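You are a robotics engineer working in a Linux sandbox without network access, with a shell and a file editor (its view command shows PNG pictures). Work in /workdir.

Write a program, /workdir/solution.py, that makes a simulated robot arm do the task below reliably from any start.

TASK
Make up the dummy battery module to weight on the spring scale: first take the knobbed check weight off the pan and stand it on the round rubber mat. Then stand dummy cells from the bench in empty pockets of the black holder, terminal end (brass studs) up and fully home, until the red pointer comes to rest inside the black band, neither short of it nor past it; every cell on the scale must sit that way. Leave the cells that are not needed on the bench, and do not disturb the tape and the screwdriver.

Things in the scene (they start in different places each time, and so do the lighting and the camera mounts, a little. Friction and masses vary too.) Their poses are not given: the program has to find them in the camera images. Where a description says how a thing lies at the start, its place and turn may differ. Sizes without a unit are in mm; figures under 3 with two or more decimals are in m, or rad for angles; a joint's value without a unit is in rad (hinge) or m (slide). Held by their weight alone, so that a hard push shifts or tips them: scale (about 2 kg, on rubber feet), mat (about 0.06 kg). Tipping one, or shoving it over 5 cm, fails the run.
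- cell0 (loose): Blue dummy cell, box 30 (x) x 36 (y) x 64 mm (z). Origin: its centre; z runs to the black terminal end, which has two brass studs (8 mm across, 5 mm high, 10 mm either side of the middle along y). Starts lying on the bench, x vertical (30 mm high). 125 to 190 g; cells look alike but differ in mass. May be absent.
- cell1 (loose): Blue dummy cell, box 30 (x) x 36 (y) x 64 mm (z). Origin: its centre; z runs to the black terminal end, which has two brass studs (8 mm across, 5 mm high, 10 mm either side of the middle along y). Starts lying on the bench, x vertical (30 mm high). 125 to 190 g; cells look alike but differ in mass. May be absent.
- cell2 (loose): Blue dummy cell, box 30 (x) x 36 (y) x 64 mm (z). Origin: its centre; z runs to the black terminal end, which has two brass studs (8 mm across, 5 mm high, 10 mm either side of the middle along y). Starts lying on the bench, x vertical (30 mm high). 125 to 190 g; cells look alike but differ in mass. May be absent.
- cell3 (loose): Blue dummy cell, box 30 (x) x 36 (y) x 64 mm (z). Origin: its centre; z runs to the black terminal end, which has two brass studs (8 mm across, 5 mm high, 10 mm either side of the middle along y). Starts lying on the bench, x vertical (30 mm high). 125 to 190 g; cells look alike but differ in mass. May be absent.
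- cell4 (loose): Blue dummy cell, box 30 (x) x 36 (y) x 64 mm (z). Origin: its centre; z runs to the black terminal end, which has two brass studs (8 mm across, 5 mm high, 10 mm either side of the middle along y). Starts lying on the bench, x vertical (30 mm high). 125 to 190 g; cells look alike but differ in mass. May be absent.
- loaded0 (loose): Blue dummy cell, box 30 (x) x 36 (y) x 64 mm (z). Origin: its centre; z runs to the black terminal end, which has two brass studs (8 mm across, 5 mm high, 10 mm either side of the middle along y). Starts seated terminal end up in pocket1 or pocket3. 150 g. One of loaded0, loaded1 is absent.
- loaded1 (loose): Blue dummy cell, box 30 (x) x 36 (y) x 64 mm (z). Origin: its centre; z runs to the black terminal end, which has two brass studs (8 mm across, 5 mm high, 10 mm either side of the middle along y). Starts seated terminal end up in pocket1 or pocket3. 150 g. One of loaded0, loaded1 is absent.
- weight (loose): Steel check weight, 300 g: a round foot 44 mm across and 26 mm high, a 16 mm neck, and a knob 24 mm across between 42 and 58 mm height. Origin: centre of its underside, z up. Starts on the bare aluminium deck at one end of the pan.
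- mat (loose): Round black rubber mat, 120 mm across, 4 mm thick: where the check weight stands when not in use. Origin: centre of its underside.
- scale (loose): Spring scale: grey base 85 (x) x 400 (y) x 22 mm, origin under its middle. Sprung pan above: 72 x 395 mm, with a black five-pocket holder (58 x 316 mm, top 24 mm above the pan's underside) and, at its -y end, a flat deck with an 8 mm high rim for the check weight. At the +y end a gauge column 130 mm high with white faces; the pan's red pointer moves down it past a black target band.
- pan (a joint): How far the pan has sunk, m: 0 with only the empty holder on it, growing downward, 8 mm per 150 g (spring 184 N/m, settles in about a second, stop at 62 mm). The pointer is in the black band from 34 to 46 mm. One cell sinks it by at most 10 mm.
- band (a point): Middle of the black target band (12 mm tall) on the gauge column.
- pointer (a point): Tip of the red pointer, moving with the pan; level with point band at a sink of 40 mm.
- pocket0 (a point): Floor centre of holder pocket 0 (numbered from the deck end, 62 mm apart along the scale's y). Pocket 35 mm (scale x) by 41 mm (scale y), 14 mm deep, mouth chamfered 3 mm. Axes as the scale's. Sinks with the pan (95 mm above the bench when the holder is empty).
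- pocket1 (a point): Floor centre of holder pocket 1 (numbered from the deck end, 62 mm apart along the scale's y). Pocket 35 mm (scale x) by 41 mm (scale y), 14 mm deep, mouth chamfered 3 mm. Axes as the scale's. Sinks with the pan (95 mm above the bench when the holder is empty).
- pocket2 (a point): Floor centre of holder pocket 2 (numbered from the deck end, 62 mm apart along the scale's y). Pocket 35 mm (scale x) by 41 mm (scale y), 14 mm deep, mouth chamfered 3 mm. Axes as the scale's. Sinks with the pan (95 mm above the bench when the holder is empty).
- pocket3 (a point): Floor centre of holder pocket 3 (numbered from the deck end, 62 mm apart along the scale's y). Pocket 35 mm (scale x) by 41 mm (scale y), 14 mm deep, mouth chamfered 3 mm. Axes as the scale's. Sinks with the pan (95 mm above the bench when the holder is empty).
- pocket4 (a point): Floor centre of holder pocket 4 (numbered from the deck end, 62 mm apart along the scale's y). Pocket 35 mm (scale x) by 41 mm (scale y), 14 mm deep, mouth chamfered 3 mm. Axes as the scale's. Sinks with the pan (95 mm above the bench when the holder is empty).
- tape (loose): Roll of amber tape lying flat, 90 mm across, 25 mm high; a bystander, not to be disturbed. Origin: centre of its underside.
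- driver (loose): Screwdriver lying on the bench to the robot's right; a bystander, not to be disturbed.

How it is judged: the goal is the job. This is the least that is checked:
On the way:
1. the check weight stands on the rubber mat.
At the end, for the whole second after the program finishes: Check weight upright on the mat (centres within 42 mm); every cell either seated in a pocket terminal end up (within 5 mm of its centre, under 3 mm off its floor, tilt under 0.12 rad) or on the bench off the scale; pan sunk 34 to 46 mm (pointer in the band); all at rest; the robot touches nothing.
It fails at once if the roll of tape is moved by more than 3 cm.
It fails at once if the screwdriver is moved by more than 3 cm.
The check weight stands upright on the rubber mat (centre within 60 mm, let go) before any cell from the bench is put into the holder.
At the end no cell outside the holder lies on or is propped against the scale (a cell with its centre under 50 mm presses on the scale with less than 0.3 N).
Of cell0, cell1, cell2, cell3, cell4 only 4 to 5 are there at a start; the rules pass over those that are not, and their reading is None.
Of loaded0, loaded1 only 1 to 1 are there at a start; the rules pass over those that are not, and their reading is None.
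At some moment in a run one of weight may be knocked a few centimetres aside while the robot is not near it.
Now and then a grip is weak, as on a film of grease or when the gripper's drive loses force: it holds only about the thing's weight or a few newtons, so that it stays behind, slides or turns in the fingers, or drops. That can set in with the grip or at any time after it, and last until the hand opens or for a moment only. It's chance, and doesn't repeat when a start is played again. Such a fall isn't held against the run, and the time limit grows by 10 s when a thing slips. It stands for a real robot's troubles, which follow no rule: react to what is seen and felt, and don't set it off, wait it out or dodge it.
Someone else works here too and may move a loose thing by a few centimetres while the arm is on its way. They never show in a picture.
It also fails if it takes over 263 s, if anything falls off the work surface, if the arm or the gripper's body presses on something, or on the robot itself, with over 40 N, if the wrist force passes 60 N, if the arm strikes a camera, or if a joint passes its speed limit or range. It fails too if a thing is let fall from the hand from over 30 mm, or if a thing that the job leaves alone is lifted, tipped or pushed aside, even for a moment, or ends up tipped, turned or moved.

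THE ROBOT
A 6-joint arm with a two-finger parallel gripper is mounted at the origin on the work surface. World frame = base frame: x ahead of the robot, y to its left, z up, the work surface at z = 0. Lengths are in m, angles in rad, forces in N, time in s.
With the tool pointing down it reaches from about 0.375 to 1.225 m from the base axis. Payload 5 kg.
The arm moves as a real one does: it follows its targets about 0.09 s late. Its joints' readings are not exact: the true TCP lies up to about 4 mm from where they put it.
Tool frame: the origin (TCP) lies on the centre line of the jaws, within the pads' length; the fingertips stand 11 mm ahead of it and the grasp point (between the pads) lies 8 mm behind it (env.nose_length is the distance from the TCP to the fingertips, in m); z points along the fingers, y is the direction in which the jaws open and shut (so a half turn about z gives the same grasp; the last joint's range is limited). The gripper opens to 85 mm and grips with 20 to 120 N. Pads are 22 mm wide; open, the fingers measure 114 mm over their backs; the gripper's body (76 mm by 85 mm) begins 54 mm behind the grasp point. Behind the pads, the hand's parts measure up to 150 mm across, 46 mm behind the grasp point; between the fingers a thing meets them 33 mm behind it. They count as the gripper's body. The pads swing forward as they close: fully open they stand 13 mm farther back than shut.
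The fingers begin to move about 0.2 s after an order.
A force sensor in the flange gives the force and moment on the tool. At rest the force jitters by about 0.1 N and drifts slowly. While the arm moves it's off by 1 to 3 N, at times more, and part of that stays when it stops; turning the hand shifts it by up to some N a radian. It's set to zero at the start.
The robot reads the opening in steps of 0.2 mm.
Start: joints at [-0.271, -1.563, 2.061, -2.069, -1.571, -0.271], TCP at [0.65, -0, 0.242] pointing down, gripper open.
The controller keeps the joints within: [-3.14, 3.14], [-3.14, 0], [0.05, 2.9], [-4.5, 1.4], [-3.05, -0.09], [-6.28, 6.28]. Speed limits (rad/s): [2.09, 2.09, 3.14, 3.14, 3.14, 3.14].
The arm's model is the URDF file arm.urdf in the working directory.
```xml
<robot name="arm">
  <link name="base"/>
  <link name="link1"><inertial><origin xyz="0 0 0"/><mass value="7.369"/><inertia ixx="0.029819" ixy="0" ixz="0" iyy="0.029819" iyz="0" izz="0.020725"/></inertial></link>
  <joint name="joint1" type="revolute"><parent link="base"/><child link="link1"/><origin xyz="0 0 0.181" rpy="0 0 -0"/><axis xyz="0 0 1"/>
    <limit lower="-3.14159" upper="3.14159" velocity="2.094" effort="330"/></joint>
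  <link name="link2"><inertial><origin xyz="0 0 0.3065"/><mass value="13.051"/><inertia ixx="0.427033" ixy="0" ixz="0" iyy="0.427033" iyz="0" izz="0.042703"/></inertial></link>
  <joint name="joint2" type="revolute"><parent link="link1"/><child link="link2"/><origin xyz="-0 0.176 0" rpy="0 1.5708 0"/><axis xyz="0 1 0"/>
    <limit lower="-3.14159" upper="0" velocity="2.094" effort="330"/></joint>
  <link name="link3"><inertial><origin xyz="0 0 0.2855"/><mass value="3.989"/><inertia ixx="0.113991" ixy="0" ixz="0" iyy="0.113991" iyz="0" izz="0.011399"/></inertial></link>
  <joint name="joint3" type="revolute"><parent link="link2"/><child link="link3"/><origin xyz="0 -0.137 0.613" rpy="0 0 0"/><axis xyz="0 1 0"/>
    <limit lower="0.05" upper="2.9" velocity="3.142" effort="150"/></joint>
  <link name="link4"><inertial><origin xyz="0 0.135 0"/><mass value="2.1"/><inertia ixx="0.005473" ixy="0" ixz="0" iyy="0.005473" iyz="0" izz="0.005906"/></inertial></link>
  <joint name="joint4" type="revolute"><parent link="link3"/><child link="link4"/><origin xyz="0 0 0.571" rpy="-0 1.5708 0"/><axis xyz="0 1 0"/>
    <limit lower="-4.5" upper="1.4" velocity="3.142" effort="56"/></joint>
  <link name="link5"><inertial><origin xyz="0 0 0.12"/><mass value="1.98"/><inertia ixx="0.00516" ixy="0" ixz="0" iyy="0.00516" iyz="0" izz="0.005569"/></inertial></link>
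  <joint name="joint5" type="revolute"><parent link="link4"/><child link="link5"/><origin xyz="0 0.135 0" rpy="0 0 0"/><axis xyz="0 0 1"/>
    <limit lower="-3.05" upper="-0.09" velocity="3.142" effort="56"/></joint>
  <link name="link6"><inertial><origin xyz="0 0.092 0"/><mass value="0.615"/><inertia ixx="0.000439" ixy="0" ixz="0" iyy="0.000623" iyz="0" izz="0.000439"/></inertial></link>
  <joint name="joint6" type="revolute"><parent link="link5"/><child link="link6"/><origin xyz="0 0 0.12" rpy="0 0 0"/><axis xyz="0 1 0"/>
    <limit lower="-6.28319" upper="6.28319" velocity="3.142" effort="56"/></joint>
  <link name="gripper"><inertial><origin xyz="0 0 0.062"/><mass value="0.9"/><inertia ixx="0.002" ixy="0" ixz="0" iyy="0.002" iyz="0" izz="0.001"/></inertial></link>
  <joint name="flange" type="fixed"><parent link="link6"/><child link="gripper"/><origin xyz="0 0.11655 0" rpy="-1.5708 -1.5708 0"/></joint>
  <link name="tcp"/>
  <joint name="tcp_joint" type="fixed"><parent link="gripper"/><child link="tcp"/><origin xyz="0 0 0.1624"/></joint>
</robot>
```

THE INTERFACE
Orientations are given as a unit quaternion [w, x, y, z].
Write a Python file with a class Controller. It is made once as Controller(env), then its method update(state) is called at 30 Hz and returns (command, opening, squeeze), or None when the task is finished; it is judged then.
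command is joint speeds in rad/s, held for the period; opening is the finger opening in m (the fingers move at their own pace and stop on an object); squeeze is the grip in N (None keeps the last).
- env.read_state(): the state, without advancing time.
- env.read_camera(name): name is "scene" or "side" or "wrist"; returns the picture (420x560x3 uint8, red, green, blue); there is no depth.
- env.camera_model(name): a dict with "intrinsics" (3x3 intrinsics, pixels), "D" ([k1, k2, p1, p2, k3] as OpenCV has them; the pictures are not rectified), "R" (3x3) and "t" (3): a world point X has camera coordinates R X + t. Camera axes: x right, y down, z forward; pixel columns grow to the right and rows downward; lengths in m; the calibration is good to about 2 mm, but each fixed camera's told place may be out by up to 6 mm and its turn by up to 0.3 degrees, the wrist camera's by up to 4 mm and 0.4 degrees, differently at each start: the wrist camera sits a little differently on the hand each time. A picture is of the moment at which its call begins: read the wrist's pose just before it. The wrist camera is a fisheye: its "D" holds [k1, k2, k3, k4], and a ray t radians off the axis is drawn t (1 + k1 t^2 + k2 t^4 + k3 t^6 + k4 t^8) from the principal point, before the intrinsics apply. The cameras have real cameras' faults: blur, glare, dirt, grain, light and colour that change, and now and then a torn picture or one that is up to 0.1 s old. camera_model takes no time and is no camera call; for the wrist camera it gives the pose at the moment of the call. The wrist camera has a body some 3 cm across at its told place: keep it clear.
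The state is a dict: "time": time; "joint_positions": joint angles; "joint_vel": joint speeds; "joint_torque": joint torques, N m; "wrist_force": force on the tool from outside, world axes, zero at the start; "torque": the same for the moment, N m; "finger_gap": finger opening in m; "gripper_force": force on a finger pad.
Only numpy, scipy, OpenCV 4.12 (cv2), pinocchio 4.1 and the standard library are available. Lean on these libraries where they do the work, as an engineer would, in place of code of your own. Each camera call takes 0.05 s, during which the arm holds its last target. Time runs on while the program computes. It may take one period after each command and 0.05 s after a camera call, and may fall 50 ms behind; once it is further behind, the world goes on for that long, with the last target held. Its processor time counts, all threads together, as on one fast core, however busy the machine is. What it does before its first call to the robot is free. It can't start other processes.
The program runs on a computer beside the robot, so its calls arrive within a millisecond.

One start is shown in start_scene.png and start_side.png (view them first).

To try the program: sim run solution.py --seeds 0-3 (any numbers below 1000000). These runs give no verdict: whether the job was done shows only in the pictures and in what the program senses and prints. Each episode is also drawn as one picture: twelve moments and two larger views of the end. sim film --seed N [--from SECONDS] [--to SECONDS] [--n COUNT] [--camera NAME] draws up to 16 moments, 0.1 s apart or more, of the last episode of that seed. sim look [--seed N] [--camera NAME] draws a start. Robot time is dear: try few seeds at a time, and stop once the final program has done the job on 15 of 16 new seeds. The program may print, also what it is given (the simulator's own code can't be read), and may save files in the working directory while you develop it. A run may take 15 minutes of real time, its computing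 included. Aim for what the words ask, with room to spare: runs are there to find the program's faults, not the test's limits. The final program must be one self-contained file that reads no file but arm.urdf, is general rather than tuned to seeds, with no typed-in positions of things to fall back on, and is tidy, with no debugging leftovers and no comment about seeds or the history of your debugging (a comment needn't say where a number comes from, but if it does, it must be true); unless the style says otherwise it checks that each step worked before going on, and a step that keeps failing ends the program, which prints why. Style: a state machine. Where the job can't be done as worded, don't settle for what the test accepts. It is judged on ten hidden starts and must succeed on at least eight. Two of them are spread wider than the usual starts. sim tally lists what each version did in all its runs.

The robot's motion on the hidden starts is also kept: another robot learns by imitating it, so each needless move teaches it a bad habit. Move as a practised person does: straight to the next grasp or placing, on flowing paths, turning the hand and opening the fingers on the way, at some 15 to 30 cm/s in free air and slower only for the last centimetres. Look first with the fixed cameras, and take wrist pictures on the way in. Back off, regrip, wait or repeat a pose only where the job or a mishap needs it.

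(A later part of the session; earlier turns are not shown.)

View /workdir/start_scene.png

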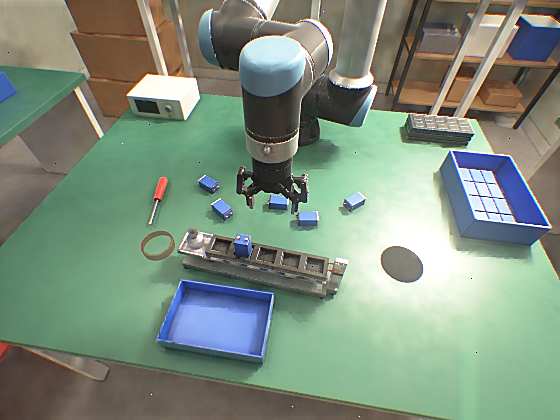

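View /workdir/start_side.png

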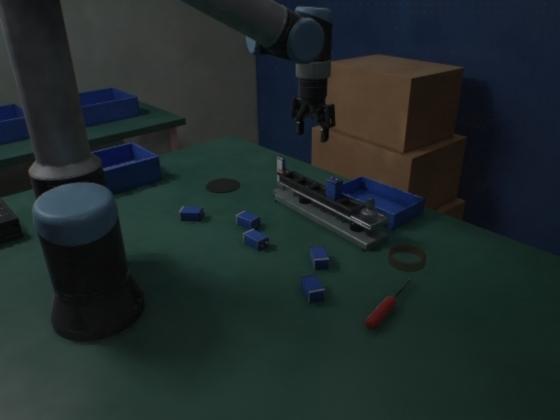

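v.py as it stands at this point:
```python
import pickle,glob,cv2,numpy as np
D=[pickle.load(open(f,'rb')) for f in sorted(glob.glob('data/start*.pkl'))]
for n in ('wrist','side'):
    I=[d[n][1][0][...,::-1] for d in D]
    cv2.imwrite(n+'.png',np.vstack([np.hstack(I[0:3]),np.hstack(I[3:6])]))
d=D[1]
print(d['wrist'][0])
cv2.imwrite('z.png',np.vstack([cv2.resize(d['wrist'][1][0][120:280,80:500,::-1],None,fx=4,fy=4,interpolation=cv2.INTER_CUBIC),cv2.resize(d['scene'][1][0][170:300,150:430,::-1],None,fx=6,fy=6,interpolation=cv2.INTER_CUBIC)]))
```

```bash
cd /workdir; mkdir -p src; cat > src/a_geom.py <<'E'
"""Makes up the dummy battery module to weight on the spring scale.

The check weight goes to the mat, then cells are stood in the holder until the pointer is in
the band.  Things are found with the fixed cameras and fixed more exactly by fitting their
edges in wrist pictures.  A lying cell is gripped with the hand leaning over its terminal end,
so that one turn of the hand stands it up over its pocket.

Sections: geometry, shapes, vision, arm, planning, and the state machine (class Controller).
"""
import itertools
from dataclasses import dataclass, replace
from typing import NamedTuple

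import cv2
import numpy as np
import pinocchio as pin
from scipy import ndimage

cv2.setNumThreads(1)

MM = 1e-3
DEG = np.pi / 180
DT = 1 / 30
EX, EY, EZ = np.eye(3)


# ------------------------------------------------------------------------------- geometry

def turn(axis, angle):
    return pin.exp3(np.asarray(axis, float) * angle)


def frame(position=(0, 0, 0), rotation=np.eye(3)):
    T = np.eye(4)
    T[:3, :3], T[:3, 3] = rotation, position
    return T


def apply(T, points):
    return points @ T[:3, :3].T + T[:3, 3]


def shifted(T, offset):
    return frame(T[:3, 3] + offset, T[:3, :3])


def unit(v):
    return v / (np.linalg.norm(v, axis=-1, keepdims=True) + 1e-12)


def distance(A, B):
    return np.linalg.norm(A[:3, 3] - B[:3, 3])


def angle_between(A, B):
    return np.linalg.norm(pin.log3(A[:3, :3].T @ B[:3, :3]))


def grid(*axes):
    return np.stack(np.meshgrid(*axes, indexing="ij"), -1).reshape(-1, len(axes))


def span(reach, step):
    n = round(reach / step)
    return np.arange(-n, n + 1) * step


class Box(NamedTuple):
    pose: np.ndarray
    half: np.ndarray


def box(T, x, y, z):
    """The box between the given limits (mm) in frame T."""
    limits = np.sort(np.array([x, y, z], float)) * MM
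    return Box(T @ frame(limits.mean(1)), np.diff(limits)[:, 0] / 2)


def in_boxes(boxes, points):
    """Points (N, 3) in the frame of each box (B, N, 3), and the half sizes (B, 1, 3)."""
    T = np.array([b.pose for b in boxes])
    return (points - T[:, None, :3, 3]) @ T[:, :3, :3], np.array([b.half for b in boxes])[:, None]


def gap_to(boxes, points):
    """Signed distance from each point to the nearest box."""
    local, half = in_boxes(boxes, points)
    d = np.abs(local) - half
    outside = np.maximum(d, 0)
    deepest = np.maximum(np.maximum(d[..., 0], d[..., 1]), d[..., 2])
    return (np.sqrt(np.einsum("bni,bni->bn", outside, outside)) + np.minimum(deepest, 0)).min(0)


def hidden(boxes, points, eye):
    """Whether a box stands between each point and the eye."""
    local, half = in_boxes(boxes, np.vstack([points, eye]))
    start, ray = local[:, :-1], local[:, -1:] - local[:, :-1] + 1e-12
    half = half - 0.3 * MM
    a, b = (-half - start) / ray, (half - start) / ray
    enter, leave = np.minimum(a, b).max(-1), np.maximum(a, b).min(-1)
    return ((enter < leave) & (leave > 0) & (enter < 1)).any(0)


def outline(b, step):
    """Points on the edges of a box."""
    ticks = [np.linspace(-h, h, int(2 * h / step) + 2) for h in b.half]
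    points = grid(*ticks)
    return apply(b.pose, points[np.isclose(np.abs(points), b.half).sum(1) >= 2])


# --------------------------------------------------------------------------------- shapes
# Edge models are arrays (N, 2, 3) of short segments; their outlines are written in mm.

def polyline(corners, piece):
    segments = []
    for a, b in itertools.pairwise(np.array(corners, float)):
        cuts = np.linspace(a, b, max(1, round(np.linalg.norm(b - a) / piece)) + 1)
        segments.append(np.stack([cuts[:-1], cuts[1:]], 1))
    return np.concatenate(segments) * MM


def rectangle(x, y0, y1, z, piece):
    return polyline([(-x, y0, z), (x, y0, z), (x, y1, z), (-x, y1, z), (-x, y0, z)], piece)


def uprights(x, y0, y1, z0, z1, piece):
    return np.concatenate([polyline([(a, b, z0), (a, b, z1)], piece)
                           for a in (-x, x) for b in (y0, y1)])


def circle(radius, z, pieces):
    a = np.linspace(0, 2 * np.pi, pieces + 1)
    return polyline(np.c_[radius * np.cos(a), radius * np.sin(a), np.full_like(a, z)], np.inf)


CELL_HALF = np.array([15, 18, 32]) * MM
CELL_BAND = 28.3    # mm from the centre to where the blue ends and an end's band begins
CELL_EDGES = np.concatenate(
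    [rectangle(15, -18, 18, z, 10) for z in (-32, -CELL_BAND, CELL_BAND, 32)]
    + [uprights(15, -18, 18, -CELL_BAND, CELL_BAND, 9)])
CELL_STUDS = np.array([[0, -10, 35.5], [0, 10, 35.5]]) * MM
FLAT, ON_SIDE, UPRIGHT = turn(EY, -np.pi / 2), turn(EX, np.pi / 2), np.eye(3)
CELL_RESTS = (FLAT, ON_SIDE, UPRIGHT)


def cell_skin(counts=(3, 4, 6)):
    """Patches of a cell's surface: centres, and normals as long as the patch's area."""
    centres, normals = [], []
    for axis, sign in itertools.product(range(3), (-1, 1)):
        ticks = [((np.arange(n) + 0.5) * 2 / n - 1) * h for n, h in zip(counts, CELL_HALF)]
        ticks[axis] = [sign * CELL_HALF[axis]]
        face = grid(*ticks)
        area = 4 * np.prod(np.delete(CELL_HALF, axis)) / len(face)
        centres.append(face)
        normals.append(np.tile(sign * area * np.eye(3)[axis], (len(face), 1)))
    return np.concatenate(centres), np.concatenate(normals)


CELL_SKIN, CELL_NORMALS = cell_skin()


def cell_box(T):
    return box(T, (-15, 15), (-18, 18), (-32, 32))


WEIGHT_PARTS = ((22, 0, 26), (8, 26, 42), (12, 42, 58))    # radius, bottom, top


def weight_boxes(T):
    return [box(T, (-r, r), (-r, r), (z0, z1)) for r, z0, z1 in WEIGHT_PARTS]


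def weight_edges(eye):
    """The weight's edges that show from an eye given in the weight's frame."""
    segments = []
    for r, z0, z1 in WEIGHT_PARTS:
        side = np.arctan2(eye[1], eye[0]) + np.array([-1, 1]) * np.arccos(
            min(1, r * MM / (np.hypot(*eye[:2]) + 1e-9)))
        segments += [polyline([(x, y, z0), (x, y, z1)], 8)
                     for x, y in zip(r * np.cos(side), r * np.sin(side))]
        if r > 8:
            segments += [circle(r, z, 20 if r > 12 else 14) for z in (z0, z1)]
    segments = np.concatenate(segments)
    middle = segments.mean(1)
    ray = middle[:, None] + unit(eye - middle)[:, None] * np.arange(1, 60, 1.5)[:, None] * MM
    radius, height = np.hypot(ray[..., 0], ray[..., 1]) / MM, ray[..., 2] / MM
    blocked = [(radius < 0.96 * r) & (height > z0) & (height < z1) for r, z0, z1 in WEIGHT_PARTS]
    return segments[~np.any(blocked, (0, 2))]


MAT_RADIUS, MAT_TOP = 60 * MM, 4 * MM
MAT_EDGES = circle(60, 3, 36)

# The scale's frame lies on the bench under pocket 2; the pan's parts are given at no sink.
POCKET_Y = (np.arange(5) - 2) * 62.0
POCKET_FLOOR, HOLDER_TOP, DECK_TOP, DECK_Y = 95.0, 109.0, 91.0, -196.0
BASE_Y, COLUMN_Y = (-236.0, 164.0), (168.0, 198.0)
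FACE_X, POINTER_X, BAND_Z = 7.5, 11.5, 78.0
SINK_PER_KG = 9.81 / 184
BAND_SINK, BAND_HALF = 40 * MM, 6 * MM
BASE_EDGES = np.concatenate(
    [rectangle(42.5, *BASE_Y, 22, 30), uprights(6, *COLUMN_Y, 30, 130, 16)]
    + [polyline([(x, 171, z), (x, 195, z)], 8)
       for x in (-FACE_X, FACE_X) for z in (BAND_Z - 6, BAND_Z + 6)])
PAN_EDGES = np.concatenate(
    [rectangle(29, -158, 158, HOLDER_TOP, 22), uprights(29, -158, 158, 92, 108, 8)]
    + [rectangle(20.5, y - 23.5, y + 23.5, HOLDER_TOP, 16) for y in POCKET_Y]
    + [polyline([(x, -158, z), (x, 158, z)], 26)
       for x, z in ((-36, 85), (36, 85), (-36, 91), (36, 91), (-29, 91), (29, 91))]
    + [polyline([(-36, -160, 99), (-36, -237, 99), (36, -237, 99), (36, -160, 99)], 18)])


@dataclass(frozen=True)
class Scale:
    pose: np.ndarray
    sink: float

    @property
    def pan(self):
        return self.pose @ frame(-self.sink * EZ)

    def seat(self, pocket):
        """Pose of a cell that is fully home in a pocket."""
        return self.pan @ frame(np.array([0, POCKET_Y[pocket], POCKET_FLOOR + 32]) * MM)

    def deck(self):
        return self.pan @ frame(np.array([0, DECK_Y, DECK_TOP]) * MM)

    def boxes(self):
        return [box(self.pose, (-42.5, 42.5), BASE_Y, (0, 22)),
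                box(self.pose, (-25, 25), (BASE_Y[1], 200), (0, 22)),
                box(self.pose, (-6, 6), COLUMN_Y, (22, 130)),
                box(self.pan, (-36, 36), (-237, 158), (85, DECK_TOP)),
                box(self.pan, (-29, 29), (-158, 158), (DECK_TOP, HOLDER_TOP))]


def fingertip(gap):
    """How far (mm) the fingertips stand ahead of the TCP; the pads swing on 57 mm links."""
    return 11 - 57.4 + np.sqrt(57.4 ** 2 - (gap / MM / 2 - 5.5) ** 2)


def hand_boxes(T, gap):
    tip, g = fingertip(gap), gap / MM / 2
    boxes = [box(T, (-38, 38), (-42.5, 42.5), (-162, -62))]
    for s in (-1, 1):
        boxes += [box(T, (-11, 11), (s * g, s * (g + 8)), (tip - 38, tip)),
                  box(T, (-8, 8), (s * (g + 8), s * (g + 14.5)), (tip - 38, tip - 10)),
                  box(T, (-17, 17), (s * g, s * (g + 32)), (tip - 60, tip - 40)),
                  box(T, (-19, 19), (s * 10, s * (55 + g / 2.2)), (-100, tip - 60))]
    return boxes


def pad_edges(gap):
    tip, g = fingertip(gap), gap / MM / 2
    return np.concatenate(
        [polyline(corners, 5) for s in (-1, 1) for corners in (
            [(11, s * (g + 7), tip), (11, s * g, tip), (-11, s * g, tip), (-11, s * g, tip - 20)],
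            [(11, s * (g + 7.5), tip), (11, s * (g + 7.5), tip - 10)])])

E
cat > src/b_vision.py <<'E'

# --------------------------------------------------------------------------------- vision

class View:
    """A picture with its camera model and the robot's parts that may hide things in it."""

    def __init__(self, name, model, picture, tool, robot):
        self.wrist = name == "wrist"
        self.K, self.D, self.R, self.t = (
            np.array(model[key], float) for key in ("intrinsics", "D", "R", "t"))
        self.tool, self.robot = tool, robot
        image = cv2.GaussianBlur(picture.astype(np.float32), (0, 0), 0.6 if self.wrist else 0.8)
        red, green, blue = cv2.split(image)
        level = np.median(green[::8, ::8]) + 1
        self.shade = cv2.sqrt(image / (level + 0.0))
        floor = 0.15 * level
        self.blue = np.clip(((blue - green) / (blue + green + floor) - 0.03) / 0.07, 0, 1)
        self.green = np.clip((green - red) / (green + red + floor) / 0.12, 0, 1) * (1 - self.blue)
        self.warm = (red - blue) / (red + blue + floor)
        self.red = (red - green) / level
        self.grain = float(np.median(np.abs(np.diff(self.shade[::4, :, 1], axis=1))))

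    @property
    def eye(self):
        return -self.R.T @ self.t

    def correct(self, offset):
        """Moves the camera by an offset given in its own axes."""
        self.t = self.t - offset

    def project(self, points):
        local = points.reshape(-1, 3) @ self.R.T + self.t
        flat = local[:, :2] / np.maximum(local[:, 2:], 1e-4)
        if self.wrist:
            pixels = cv2.fisheye.distortPoints(flat[None], self.K, self.D)[0]
        else:
            r2 = np.minimum(flat[:, :1] ** 2 + flat[:, 1:] ** 2, 4)
            pixels = flat * (1 + r2 * (self.D[0] + r2 * self.D[1])) * np.diag(self.K)[:2] + self.K[:2, 2]
        return pixels.reshape(*points.shape[:-1], 2)

    def sample(self, image, points, outside=0.0):
        pixels = self.project(points).astype(np.float32)
        rows = pixels.reshape(-1, points.shape[-2], 2)
        values = cv2.remap(image, rows, None, cv2.INTER_LINEAR, borderValue=(outside,) * 3)
        return values.reshape(points.shape[:-1] + image.shape[2:])

    def shows(self, points, solids=()):
        pixels = self.project(points)
        inside = ((pixels > 2) & (pixels < np.array(self.blue.shape[::-1]) - 3)).all(1)
        return inside & ~hidden([*self.robot, *solids], points, self.eye)

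    def normals(self, segments):
        """Image normals and image lengths of segments."""
        along = np.diff(self.project(segments), axis=1)[:, 0]
        return unit(along)[:, ::-1] * [-1, 1], np.linalg.norm(along, axis=1)

    def strength(self, slope):
        """Maps a change of shade per pixel to an edge's credibility, 0 to 1."""
        return slope ** 2 / (slope ** 2 + (0.014 + 0.8 * self.grain) ** 2)

    def edge_support(self, segments, offsets):
        """Mean credibility of the segments as edges, for each offset added to them."""
        normal, _ = self.normals(segments)
        pixels = self.project(segments.mean(1) + offsets[:, None]).astype(np.float32)

        def slope(direction):
            step = direction.astype(np.float32)
            a, b = (cv2.remap(self.shade, p, None, cv2.INTER_LINEAR, borderMode=cv2.BORDER_REPLICATE)
                    for p in (pixels + step, pixels - step))
            return np.sqrt(np.einsum("mni,mni->mn", a - b, a - b)) / 2

        return self.strength(np.maximum(slope(normal) - slope(normal[:, ::-1] * [-1, 1]), 0)).mean(1)

    def edge_peaks(self, segments, normal, reach):
        """For each half pixel across each segment: the nearest edge's place and credibility."""
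        across = span(reach, 0.5)
        ends = self.project(segments)
        u = np.linspace(0.15, 0.85, 4)[:, None, None]
        spots = ends[:, 0] * (1 - u) + ends[:, 1] * u
        pixels = (spots[:, :, None] + normal[:, None] * across[:, None]).astype(np.float32)
        profile = cv2.remap(self.shade, pixels.reshape(-1, len(across), 2), None, cv2.INTER_LINEAR,
                            borderMode=cv2.BORDER_REPLICATE).reshape(4, len(ends), -1, 3).mean(0)
        slope = 2 * np.linalg.norm(ndimage.gaussian_filter1d(profile, 1.0, axis=1, order=1), axis=2)
        before, after = np.roll(slope, 1, 1), np.roll(slope, -1, 1)
        peak = (slope > before) & (slope >= after)
        peak &= slope > 0.35 * ndimage.maximum_filter1d(slope, 11, axis=1)
        credit = self.strength(slope)
        peak &= credit > 0.15
        peak[:, [0, -1]] = True
        credit[:, [0, -1]] = 0
        place = across + np.clip(0.25 * (after - before) / (2 * slope - before - after + 1e-9), -0.3, 0.3)
        nearest = ndimage.distance_transform_edt(
            ~peak, sampling=(1e4, 1), return_distances=False, return_indices=True)
        return place[tuple(nearest)], credit[tuple(nearest)]


def freedom(shift=(0, 0, 0), spin=(0, 0, 0), sink=0, axes=np.eye(3)):
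    """The ways a fit may move a thing, one row each: a standard deviation of shift (mm),
    spin (degrees) or pan sink (mm), along the columns of axes."""
    rows = np.zeros((7, 7))
    rows[:3, :3] = (axes * shift).T * MM
    rows[3:6, 3:6] = (axes * spin).T * DEG
    rows[6, 6] = sink * MM
    return rows[rows.any(1)]


class Fit(NamedTuple):
    pose: np.ndarray
    sink: float
    quality: float    # the share of the visible edges that were found


SCATTER = np.random.default_rng(0).standard_normal((400, 7)) * np.linspace(0, 1.5, 400)[:, None]


def fit_edges(views, model, pose, ways, sink=0.0):
    """Fits a model's edges to pictures.  model(view, pose, sink) gives the visible segments in
    the world and which of them ride on the pan."""
    total, quality = np.zeros(len(ways)), 0.0
    for wide in (True, False):
        parts = []
        for view in views:
            segments, riding = model(view, pose, sink)
            normal, length = view.normals(segments)
            keep = length > 1.5
            if keep.sum() < 6:
                continue
            segments, riding, normal = segments[keep], riding[keep], normal[keep]
            middle = segments.mean(1)
            motion = (ways[:, None, :3] + np.cross(ways[:, None, 3:6], middle - pose[:3, 3])
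                      - ways[:, None, 6:] * riding[:, None] * EZ)
            moved = (view.project(middle + 0.01 * motion) - view.project(middle)) / 0.01
            parts.append((view, segments, normal, (moved * normal).sum(2).T, length[keep]))
        if not parts:
            return Fit(pose, sink, 0.0)
        J = np.concatenate([p[3] for p in parts])
        trust = np.minimum(np.concatenate([p[4] for p in parts]) / 10, 1)
        reach = int(np.clip(3 * np.linalg.norm(J, axis=1).max(), 5, 30)) if wide else 5
        place, credit = (np.concatenate(table) for table in zip(
            *[view.edge_peaks(segments, normal, reach) for view, segments, normal, _, _ in parts]))
        row = np.arange(len(J)) * place.shape[1]

        def match(x, tolerance):
            predicted = x @ J.T
            index = row + np.clip(2 * (predicted + reach) + 0.5, 0, 4 * reach).astype(int)
            found = place.take(index)
            return found, trust * credit.take(index) / (1 + ((found - predicted) / tolerance) ** 2) ** 2

        def best(x, tolerance, count):
            merit = match(x, tolerance)[1].sum(1) - 0.25 * ((x + total) ** 2).sum(1)
            return x[np.argsort(-merit)[:count]]

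        x = best(SCATTER[:, :len(ways)], 3, 40) if wide else np.zeros((1, len(ways)))
        for tolerance in (4, 3, 2, 2, 1.5, 1.5) if wide else (1.5, 1.5, 1.2, 1.2):
            found, weight = match(x, tolerance)
            normal_matrix = (J.T * weight[:, None]) @ J + np.eye(len(ways))
            x = np.linalg.solve(normal_matrix, ((weight * found) @ J - total)[..., None])[..., 0]
        x = best(x, 1.5, 1)
        quality = match(x, 2)[1].sum() / trust.sum()
        total += x[0]
        change = x[0] @ ways
        pose = frame(pose[:3, 3] + change[:3], pin.exp3(change[3:6]) @ pose[:3, :3])
        sink += change[6]
    return Fit(pose, sink, quality)


def visible(view, segments, solids=()):
    segments = segments[view.shows(segments.mean(1), solids)]
    return segments, np.zeros(len(segments))


def fit_scale(views, scale, seated, ways):
    def model(view, pose, sink):
        trial = Scale(pose, sink)
        seats = [trial.seat(pocket) for pocket in seated]
        segments = np.concatenate([apply(pose, BASE_EDGES), apply(trial.pan, PAN_EDGES)])
        shown = view.shows(segments.mean(1), trial.boxes() + [cell_box(T) for T in seats])
        return segments[shown], (np.arange(len(segments)) >= len(BASE_EDGES))[shown]

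    fit = fit_edges(views, model, scale.pose, ways, scale.sink)
    return Scale(fit.pose, fit.sink), fit.quality


def fit_cell(views, pose, ways, solids=()):
    return fit_edges(
        views, lambda view, T, _: visible(view, apply(T, CELL_EDGES), [cell_box(T), *solids]), pose, ways)


def weight_model(solids):
    return lambda view, T, _: visible(
        view, apply(T, weight_edges(apply(np.linalg.inv(T), view.eye))), solids)


def fit_mount(view, gap):
    """The wrist camera's offset from its told place, in its own axes, from the finger pads."""
    fit = fit_edges([view], lambda _, T, __: (apply(T, pad_edges(gap)), np.zeros(len(pad_edges(gap)))),
                    view.tool, freedom((2.5, 2.5, 2.5)))
    return view.R @ (view.tool[:3, 3] - fit.pose[:3, 3]), fit.quality


MAP_STEP = 5 * MM
MAP_X, MAP_Y = np.arange(0.25, 1.0, MAP_STEP), np.arange(-0.6, 0.6, MAP_STEP)
MAP = grid(MAP_X, MAP_Y, [0.0]).reshape(len(MAP_X), len(MAP_Y), 3)


def plan_view(view, image, height):
    """An image resampled on a level plane over the bench; NaN where the camera can't see."""
    points = MAP + height * EZ
    coarse = points[1::3, 1::3]
    shown = view.shows(coarse.reshape(-1, 3)).reshape(coarse.shape[:2])
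    shown = cv2.resize(shown.astype(np.uint8), MAP.shape[1::-1], interpolation=cv2.INTER_NEAREST)
    return np.where(shown, view.sample(image, points), np.nan)


def agreed(maps):
    """What all the cameras that see a spot agree on."""
    return np.nan_to_num(np.fmin.reduce(maps)).astype(np.float32)


def find_scale(views, sink):
    """Rough pose of the scale: the long grey shape on the green bench."""
    grey = agreed([plan_view(v, 1 - v.green - 0.5 * v.blue, 0.1 - sink) for v in views])
    u = grid(span(0.25, MAP_STEP), span(0.25, MAP_STEP))
    candidates = []
    for yaw in np.arange(-90, 90, 3) * DEG:
        x, y = np.abs(u @ turn(EZ, yaw)[:2, :2]).T
        kernel = ((x < 0.035) & (y < 0.2)) * 1.5 - ((x < 0.06) & (y < 0.235)) * 0.5
        score = cv2.filter2D(grey, -1, kernel.reshape(101, 101).astype(np.float32),
                             borderType=cv2.BORDER_CONSTANT)
        candidates.append((score.max(), yaw, MAP.reshape(-1, 3)[score.argmax()]))
    _, yaw, middle = max(candidates, key=lambda c: c[0])
    poses = [frame(middle, turn(EZ, yaw + flip)) @ frame((0, (35 + slide) * MM, 0))
             for flip in (0, np.pi) for slide in (-20, -7, 7, 20)]
    fits = [fit_scale(views, Scale(T, sink), (), freedom((7, 7, 2), (0, 0, 2))) for T in poses]
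    return max(fits, key=lambda f: f[1])


def find_mat(views):
    """Rough pose of the mat: the dark disc on the green bench."""
    radius = np.linalg.norm(grid(span(0.09, MAP_STEP), span(0.09, MAP_STEP)), axis=1).reshape(37, 37)
    disc, ring = radius < MAT_RADIUS - 0.008, (radius > MAT_RADIUS + 0.008) & (radius < 0.09)
    scores = []
    for view in views:
        bright = plan_view(view, view.shade[..., 1] ** 2, 0)
        unseen = np.isnan(bright)
        inner, outer = (cv2.filter2D(np.nan_to_num(bright), -1, k / k.sum()) for k in (disc, ring))
        grey = np.nan_to_num(plan_view(view, 1 - view.green - view.blue, 0))
        score = cv2.filter2D(grey, -1, disc / disc.sum() - ring / ring.sum())
        score += np.clip((outer - inner) / (outer + inner + 1e-6), -0.5, 0.5) * (score > 0)
        scores.append(np.where(ndimage.maximum_filter(unseen, 19), 0, score))
    return frame(MAP.reshape(-1, 3)[np.sum(scores, 0).argmax()])


def fit_mat(views, pose, spread, solids=()):
    return fit_edges(views, lambda view, T, _: visible(view, apply(T, MAT_EDGES), solids),
                     pose, freedom((spread, spread, 0)))


def locate_weight(views, pose, reach, solids=()):
    """Finds the standing weight within a distance of a pose."""
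    model = weight_model(solids)
    step = 1.5 * MM if reach < 0.03 else 2.5 * MM
    offsets = grid(span(reach, step), span(reach, step), [0.0])
    support = np.zeros(len(offsets))
    for view in views:
        segments, _ = model(view, pose, 0)
        if len(segments) > 10:
            support += view.edge_support(segments, offsets)
    return fit_edges(views, model, shifted(pose, offsets[support.argmax()]), freedom((1.5, 1.5, 1.5)))


def blue_cover(view, rotations, positions, solids=(), claimed=()):
    """For cell poses (each rotation at each position): how much more of the cell's image is
    blue than not, as a share of it; what is hidden or claimed by other cells counts for nothing."""
    centre = positions.mean(0)
    ray = unit(view.eye - centre)
    votes = np.where(view.shade[..., 2] < 0.4, 0, 2 * view.blue - 1).astype(np.float32)
    for b in claimed:
        hull = cv2.convexHull(view.project(outline(b, 1)).round().astype(np.int32))
        cv2.fillConvexPoly(votes, hull, -0.2)
    cover = []
    for R in rotations:
        area = CELL_NORMALS @ R.T @ ray
        points = CELL_SKIN[area > 0] @ R.T
        area = area[area > 0] * view.shows(points + centre, solids)
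        cover.append(view.sample(votes, points + positions[:, None]) @ area)
    return np.array(cover) / (4 * CELL_HALF[1] * CELL_HALF[2])


def terminal_evidence(view, pose, solids=()):
    """Positive if the cell's +z end looks like the terminal end, negative if the other does."""
    solids = [cell_box(pose), *solids]
    evidence = 0.0
    for end in (1, -1):
        band = apply(pose, rectangle(15, -18, 18, end * 30.2, 6).mean(1))
        band = band[view.shows(band, solids)]
        if len(band):
            strip = band + pose[:3, 2] * span(1.5 * MM, 0.75 * MM)[:, None, None]
            body = view.sample(view.shade, band - end * 0.012 * pose[:3, 2])[:, 0]
            white = view.sample(view.shade, strip)[..., 0].max(0) - body
            evidence -= end * white.sum() / 8
        studs = apply(pose, CELL_STUDS * [1, 1, end])
        for stud in studs[view.shows(studs, solids)]:
            around = stud + grid(*[span(2 * MM, 2 * MM)] * 3)
            evidence += end * max(view.sample(view.warm, around).max(), 0)
    return evidence


def with_terminal(views, pose, solids=()):
    """The pose, turned end for end if need be."""
    if sum(terminal_evidence(view, pose, solids) for view in views) >= 0:
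        return pose
    return pose @ frame(rotation=turn(EX, np.pi))


def read_pointer(view, scale, solids):
    """The pan's sink from the red pointer's height against the black band, or None."""
    side = np.sign(apply(np.linalg.inv(scale.pose), view.eye)[0])
    heights = np.arange(52, 126, 0.25)

    def strip(x, y0, y1):
        points = apply(scale.pose, grid([side * x], np.linspace(y0, y1, 6), heights) * MM)
        return points.reshape(6, -1, 3)

    face, arm = strip(FACE_X, 187, 193), strip(POINTER_X, 171, 182)
    if not view.shows(np.vstack([face[3, 60:150:10], arm[3, 60:200:10]]), solids).all():
        return None
    red = ndimage.gaussian_filter1d(view.sample(view.red, arm).mean(0), 3)
    red -= np.median(red)
    shade = view.sample(view.shade, face).mean((0, 2))
    dark = ndimage.uniform_filter1d(shade, 80) * 80 - ndimage.uniform_filter1d(shade, 48) * 96
    dark = np.where(np.abs(heights - BAND_Z) < 5, dark + 16 * ndimage.uniform_filter1d(shade, 80), -np.inf)
    if red.max() < 0.06 or dark.max() < 2:
        return None
    return BAND_SINK - (heights[red.argmax()] - heights[dark.argmax()]) * MM

E
cat > tv.py <<'E'
import pickle,glob,time
exec(open('src/a_geom.py').read()+open('src/b_vision.py').read())
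np.set_printoptions(precision=4,suppress=True,linewidth=200)
m=pin.buildModelFromUrdf('arm.urdf'); md=m.createData()
def mk(name,model,pic,st):
    pin.framesForwardKinematics(m,md,np.array(st['joint_positions'])); T=md.oMf[m.getFrameId('tcp')].homogeneous.copy()
    rb=hand_boxes(T,st['finger_gap'])
    if name!='wrist': rb+=[box(T,(-48,48),(-48,48),(-340,-162))]
    v=View(name,model,pic,T,rb); v.pic=pic; return v
def draw(v,segs,k=4,pad=12,size=None):
    uv=v.project(segs); lo=np.maximum(uv.reshape(-1,2).min(0)-pad,0).astype(int); hi=np.minimum(uv.reshape(-1,2).max(0)+pad,[560,420]).astype(int)
    if size: k=min(size[0]/(hi-lo)[0],size[1]/(hi-lo)[1])
    im=(np.clip(v.shade[lo[1]:hi[1],lo[0]:hi[0],::-1]*165,0,255)).astype(np.uint8); im=cv2.resize(im,None,fx=k,fy=k,interpolation=cv2.INTER_CUBIC)
    for a,b in uv:
        a,b=a*.75+b*.25,a*.25+b*.75
        cv2.line(im,tuple((((a-lo+.5)*k-.5)*16).astype(int)),tuple((((b-lo+.5)*k-.5)*16).astype(int)),(0,255,255),1,cv2.LINE_AA,4)
    if size:
        o=np.zeros((size[1],size[0],3),np.uint8); im=im[:size[1],:size[0]]; o[:im.shape[0],:im.shape[1]]=im; im=o
    return im
def sedges(v,s,seated=()):
    g=np.concatenate([apply(s.pose,BASE_EDGES),apply(s.pan,PAN_EDGES)]); return g[v.shows(g.mean(1),s.boxes()+[cell_box(s.seat(p)) for p in seated])]
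def sheet(I,n,f='z.png'):
    I=I+[I[0]*0]*(-len(I)%n); cv2.imwrite(f,np.vstack([np.hstack(I[i:i+n]) for i in range(0,len(I),n)]))
def desc(s): return np.r_[s.pose[:3,3]*1e3,pin.log3(s.pose[:3,:3])/DEG,s.sink*1e3].round(1)
if __name__=='__main__':
  I=[]
  for f in sorted(glob.glob('data/start*.pkl')):
    d=pickle.load(open(f,'rb')); t=time.process_time()
    V=[mk(n,d[n][0],d[n][1][0],d['st']) for n in ('wrist','scene','side')]; t1=time.process_time()
    off,q=fit_mount(V[0],d['st']['finger_gap']); V[0].correct(off); print('mount',off*1e3,q,[v.grain for v in V])
    s,q=find_scale(V,.024); t2=time.process_time(); print(desc(s),q)
    for v in V:
        s1,q=fit_scale([v],s,(),freedom((4,4,2),(.2,.2,.6))); print('  ',desc(s1),round(q,2))
        if v.wrist: I.append(draw(v,sedges(v,s1),size=(1100,330))); sw=s1
    t3=time.process_time(); w=locate_weight(V[:1],sw.deck(),.018); t4=time.process_time(); print('  w',apply(np.linalg.inv(sw.deck()),w.pose[:3,3])*1e3,w.quality)
    I[-1]=np.hstack([I[-1],draw(V[0],weight_model([])(V[0],w.pose,0)[0],size=(330,330)),draw(V[0],apply(V[0].tool,pad_edges(.0854)[:11]),size=(330,330))])
    mat=find_mat(V); t5=time.process_time(); print('  mat',mat[:3,3],[(fit_mat([v],mat,6).pose[:2,3],round(fit_mat([v],mat,6).quality,2)) for v in V],np.diff([t,t1,t2,t3,t4,t5]))
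  sheet(I,1)
E
OMP_NUM_THREADS=1 python3 tv.py
```

View /workdir/z.png

```text
mount [-0.8621 -3.0854  1.0806] 0.7148336423272734 [0.003844618797302246, 0.013119339942932129, 0.0013165473937988281]
[945.8 438.   -2.6   0.    0.    2.5  24. ] 0.21745706132772924
   [944.5 440.   -2.4  -0.   -0.    2.3  24. ] 0.26
   [945.9 436.3  -2.8   0.    0.    2.7  24. ] 0.26
   [944.7 438.2  -2.9   0.   -0.    2.4  24. ] 0.14
  w [ -3.7035 -18.099   -0.15  ] 0.36339358781490244
  mat [0.515 0.47  0.   ] [(array([0.5166, 0.4707]), np.float64(0.92)), (array([0.514 , 0.4713]), np.float64(0.97)), (array([0.5139, 0.4647]), np.float64(0.8))] [0.0427 0.3026 0.0247 0.0108 0.0726]
mount [-0.0389 -3.5573 -1.1327] 0.7489377975964916 [0.0023802518844604492, 0.002597212791442871, 0.001877427101135254]
[646.1 -44.8   2.    0.   -0.   -6.2  24. ] 0.7200392508375043
   [646.  -44.6   0.9  -0.    0.   -6.2  24. ] 0.8
   [644.7 -40.    1.1   0.   -0.1  -6.4  24. ] 0.84
   [645.1 -39.9   3.4   0.    0.   -6.5  24. ] 0.71
  w [-0.1333 -3.4917 -0.7221] 0.6337765482523439
  mat [0.56 0.41 0.  ] [(array([0.5565, 0.4043]), np.float64(0.97)), (array([0.5567, 0.4098]), np.float64(0.99)), (array([0.5609, 0.4146]), np.float64(0.9))] [0.0357 0.3379 0.0248 0.0124 0.0694]
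mount [ 0.4535 -3.1579  1.7995] 0.7803333046237667 [0.0028868913650512695, 0.002095460891723633, 0.0029016733169555664]
[650.7  27.9   0.2   0.    0.    1.8  24. ] 0.7105143814151286
   [651.   28.1   0.    0.1  -0.    1.8  24. ] 0.78
   [649.3  28.1   0.2  -0.   -0.    1.5  24. ] 0.81
   [646.2  26.   -2.7  -0.   -0.    1.5  24. ] 0.67
  w [ 2.3776 -2.7219  0.8823] 0.7596251699324497
  mat [0.555 0.355 0.   ] [(array([0.557 , 0.3566]), np.float64(0.92)), (array([0.5593, 0.3548]), np.float64(0.99)), (array([0.5508, 0.3453]), np.float64(0.88))] [0.0222 0.365  0.0248 0.0116 0.0675]
mount [ 3.2479 -1.6296  0.2493] 0.678173770647033 [0.006260871887207031, 0.0025963783264160156, 0.0015465021133422852]
[605.8  -5.3  -3.4   0.    0.    7.8  24. ] 0.6927134937985222
   [606.8  -4.8   0.5   0.1  -0.    7.9  24. ] 0.77
   [607.2  -4.4  -3.9   0.   -0.    7.7  24. ] 0.81
   [604.   -8.5  -5.5   0.1   0.    7.   24. ] 0.73
  w [11.5116 -4.521  -0.0869] 0.5211519888005899
  mat [0.545 0.43  0.   ] [(array([0.5442, 0.4316]), np.float64(0.97)), (array([0.5519, 0.4297]), np.float64(0.99)), (array([0.542 , 0.4216]), np.float64(0.69))] [0.0129 0.3223 0.0218 0.0122 0.0687]
mount [-0.4408  0.2886 -0.4513] 0.7853835240124132 [0.0039490461349487305, 0.018690943717956543, 0.0009310245513916016]
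[949.1 410.9  -1.4   0.    0.    1.7  24. ] 0.21906060095157545
   [948.9 407.7  -2.3   0.    0.    1.8  24. ] 0.3
   [948.6 413.6  -1.2  -0.   -0.    1.8  24. ] 0.23
   [949.8 411.3  -0.8   0.    0.    1.6  24. ] 0.11
  w [ -7.8192 -10.5177  -0.1673] 0.36339956195745826
  mat [0.525 0.41  0.   ] [(array([0.5289, 0.4036]), np.float64(0.92)), (array([0.527 , 0.4032]), np.float64(0.98)), (array([0.5271, 0.4102]), np.float64(0.94))] [0.011  0.2854 0.0201 0.0083 0.0659]
mount [ 0.3822 -1.175  -2.104 ] 0.7821579166183361 [0.0030869245529174805, 0.0024448633193969727, 0.006853342056274414]
[656.3  19.3  -2.    0.   -0.   -6.   24. ] 0.6860838316834754
   [656.5  19.5  -1.1   0.   -0.   -5.9  24. ] 0.78
   [648.8  19.3  -0.   -0.1  -0.1  -6.4  24. ] 0.83
   [650.8  19.7  -3.5   0.1   0.   -6.4  24. ] 0.6
  w [ 6.4686 -2.785  -0.0925] 0.7401384645644112
  mat [0.49  0.435 0.   ] [(array([0.4903, 0.4218]), np.float64(0.97)), (array([0.4868, 0.4253]), np.float64(0.96)), (array([0.4862, 0.4253]), np.float64(0.76))] [0.0146 0.3283 0.0258 0.0112 0.0669]
```

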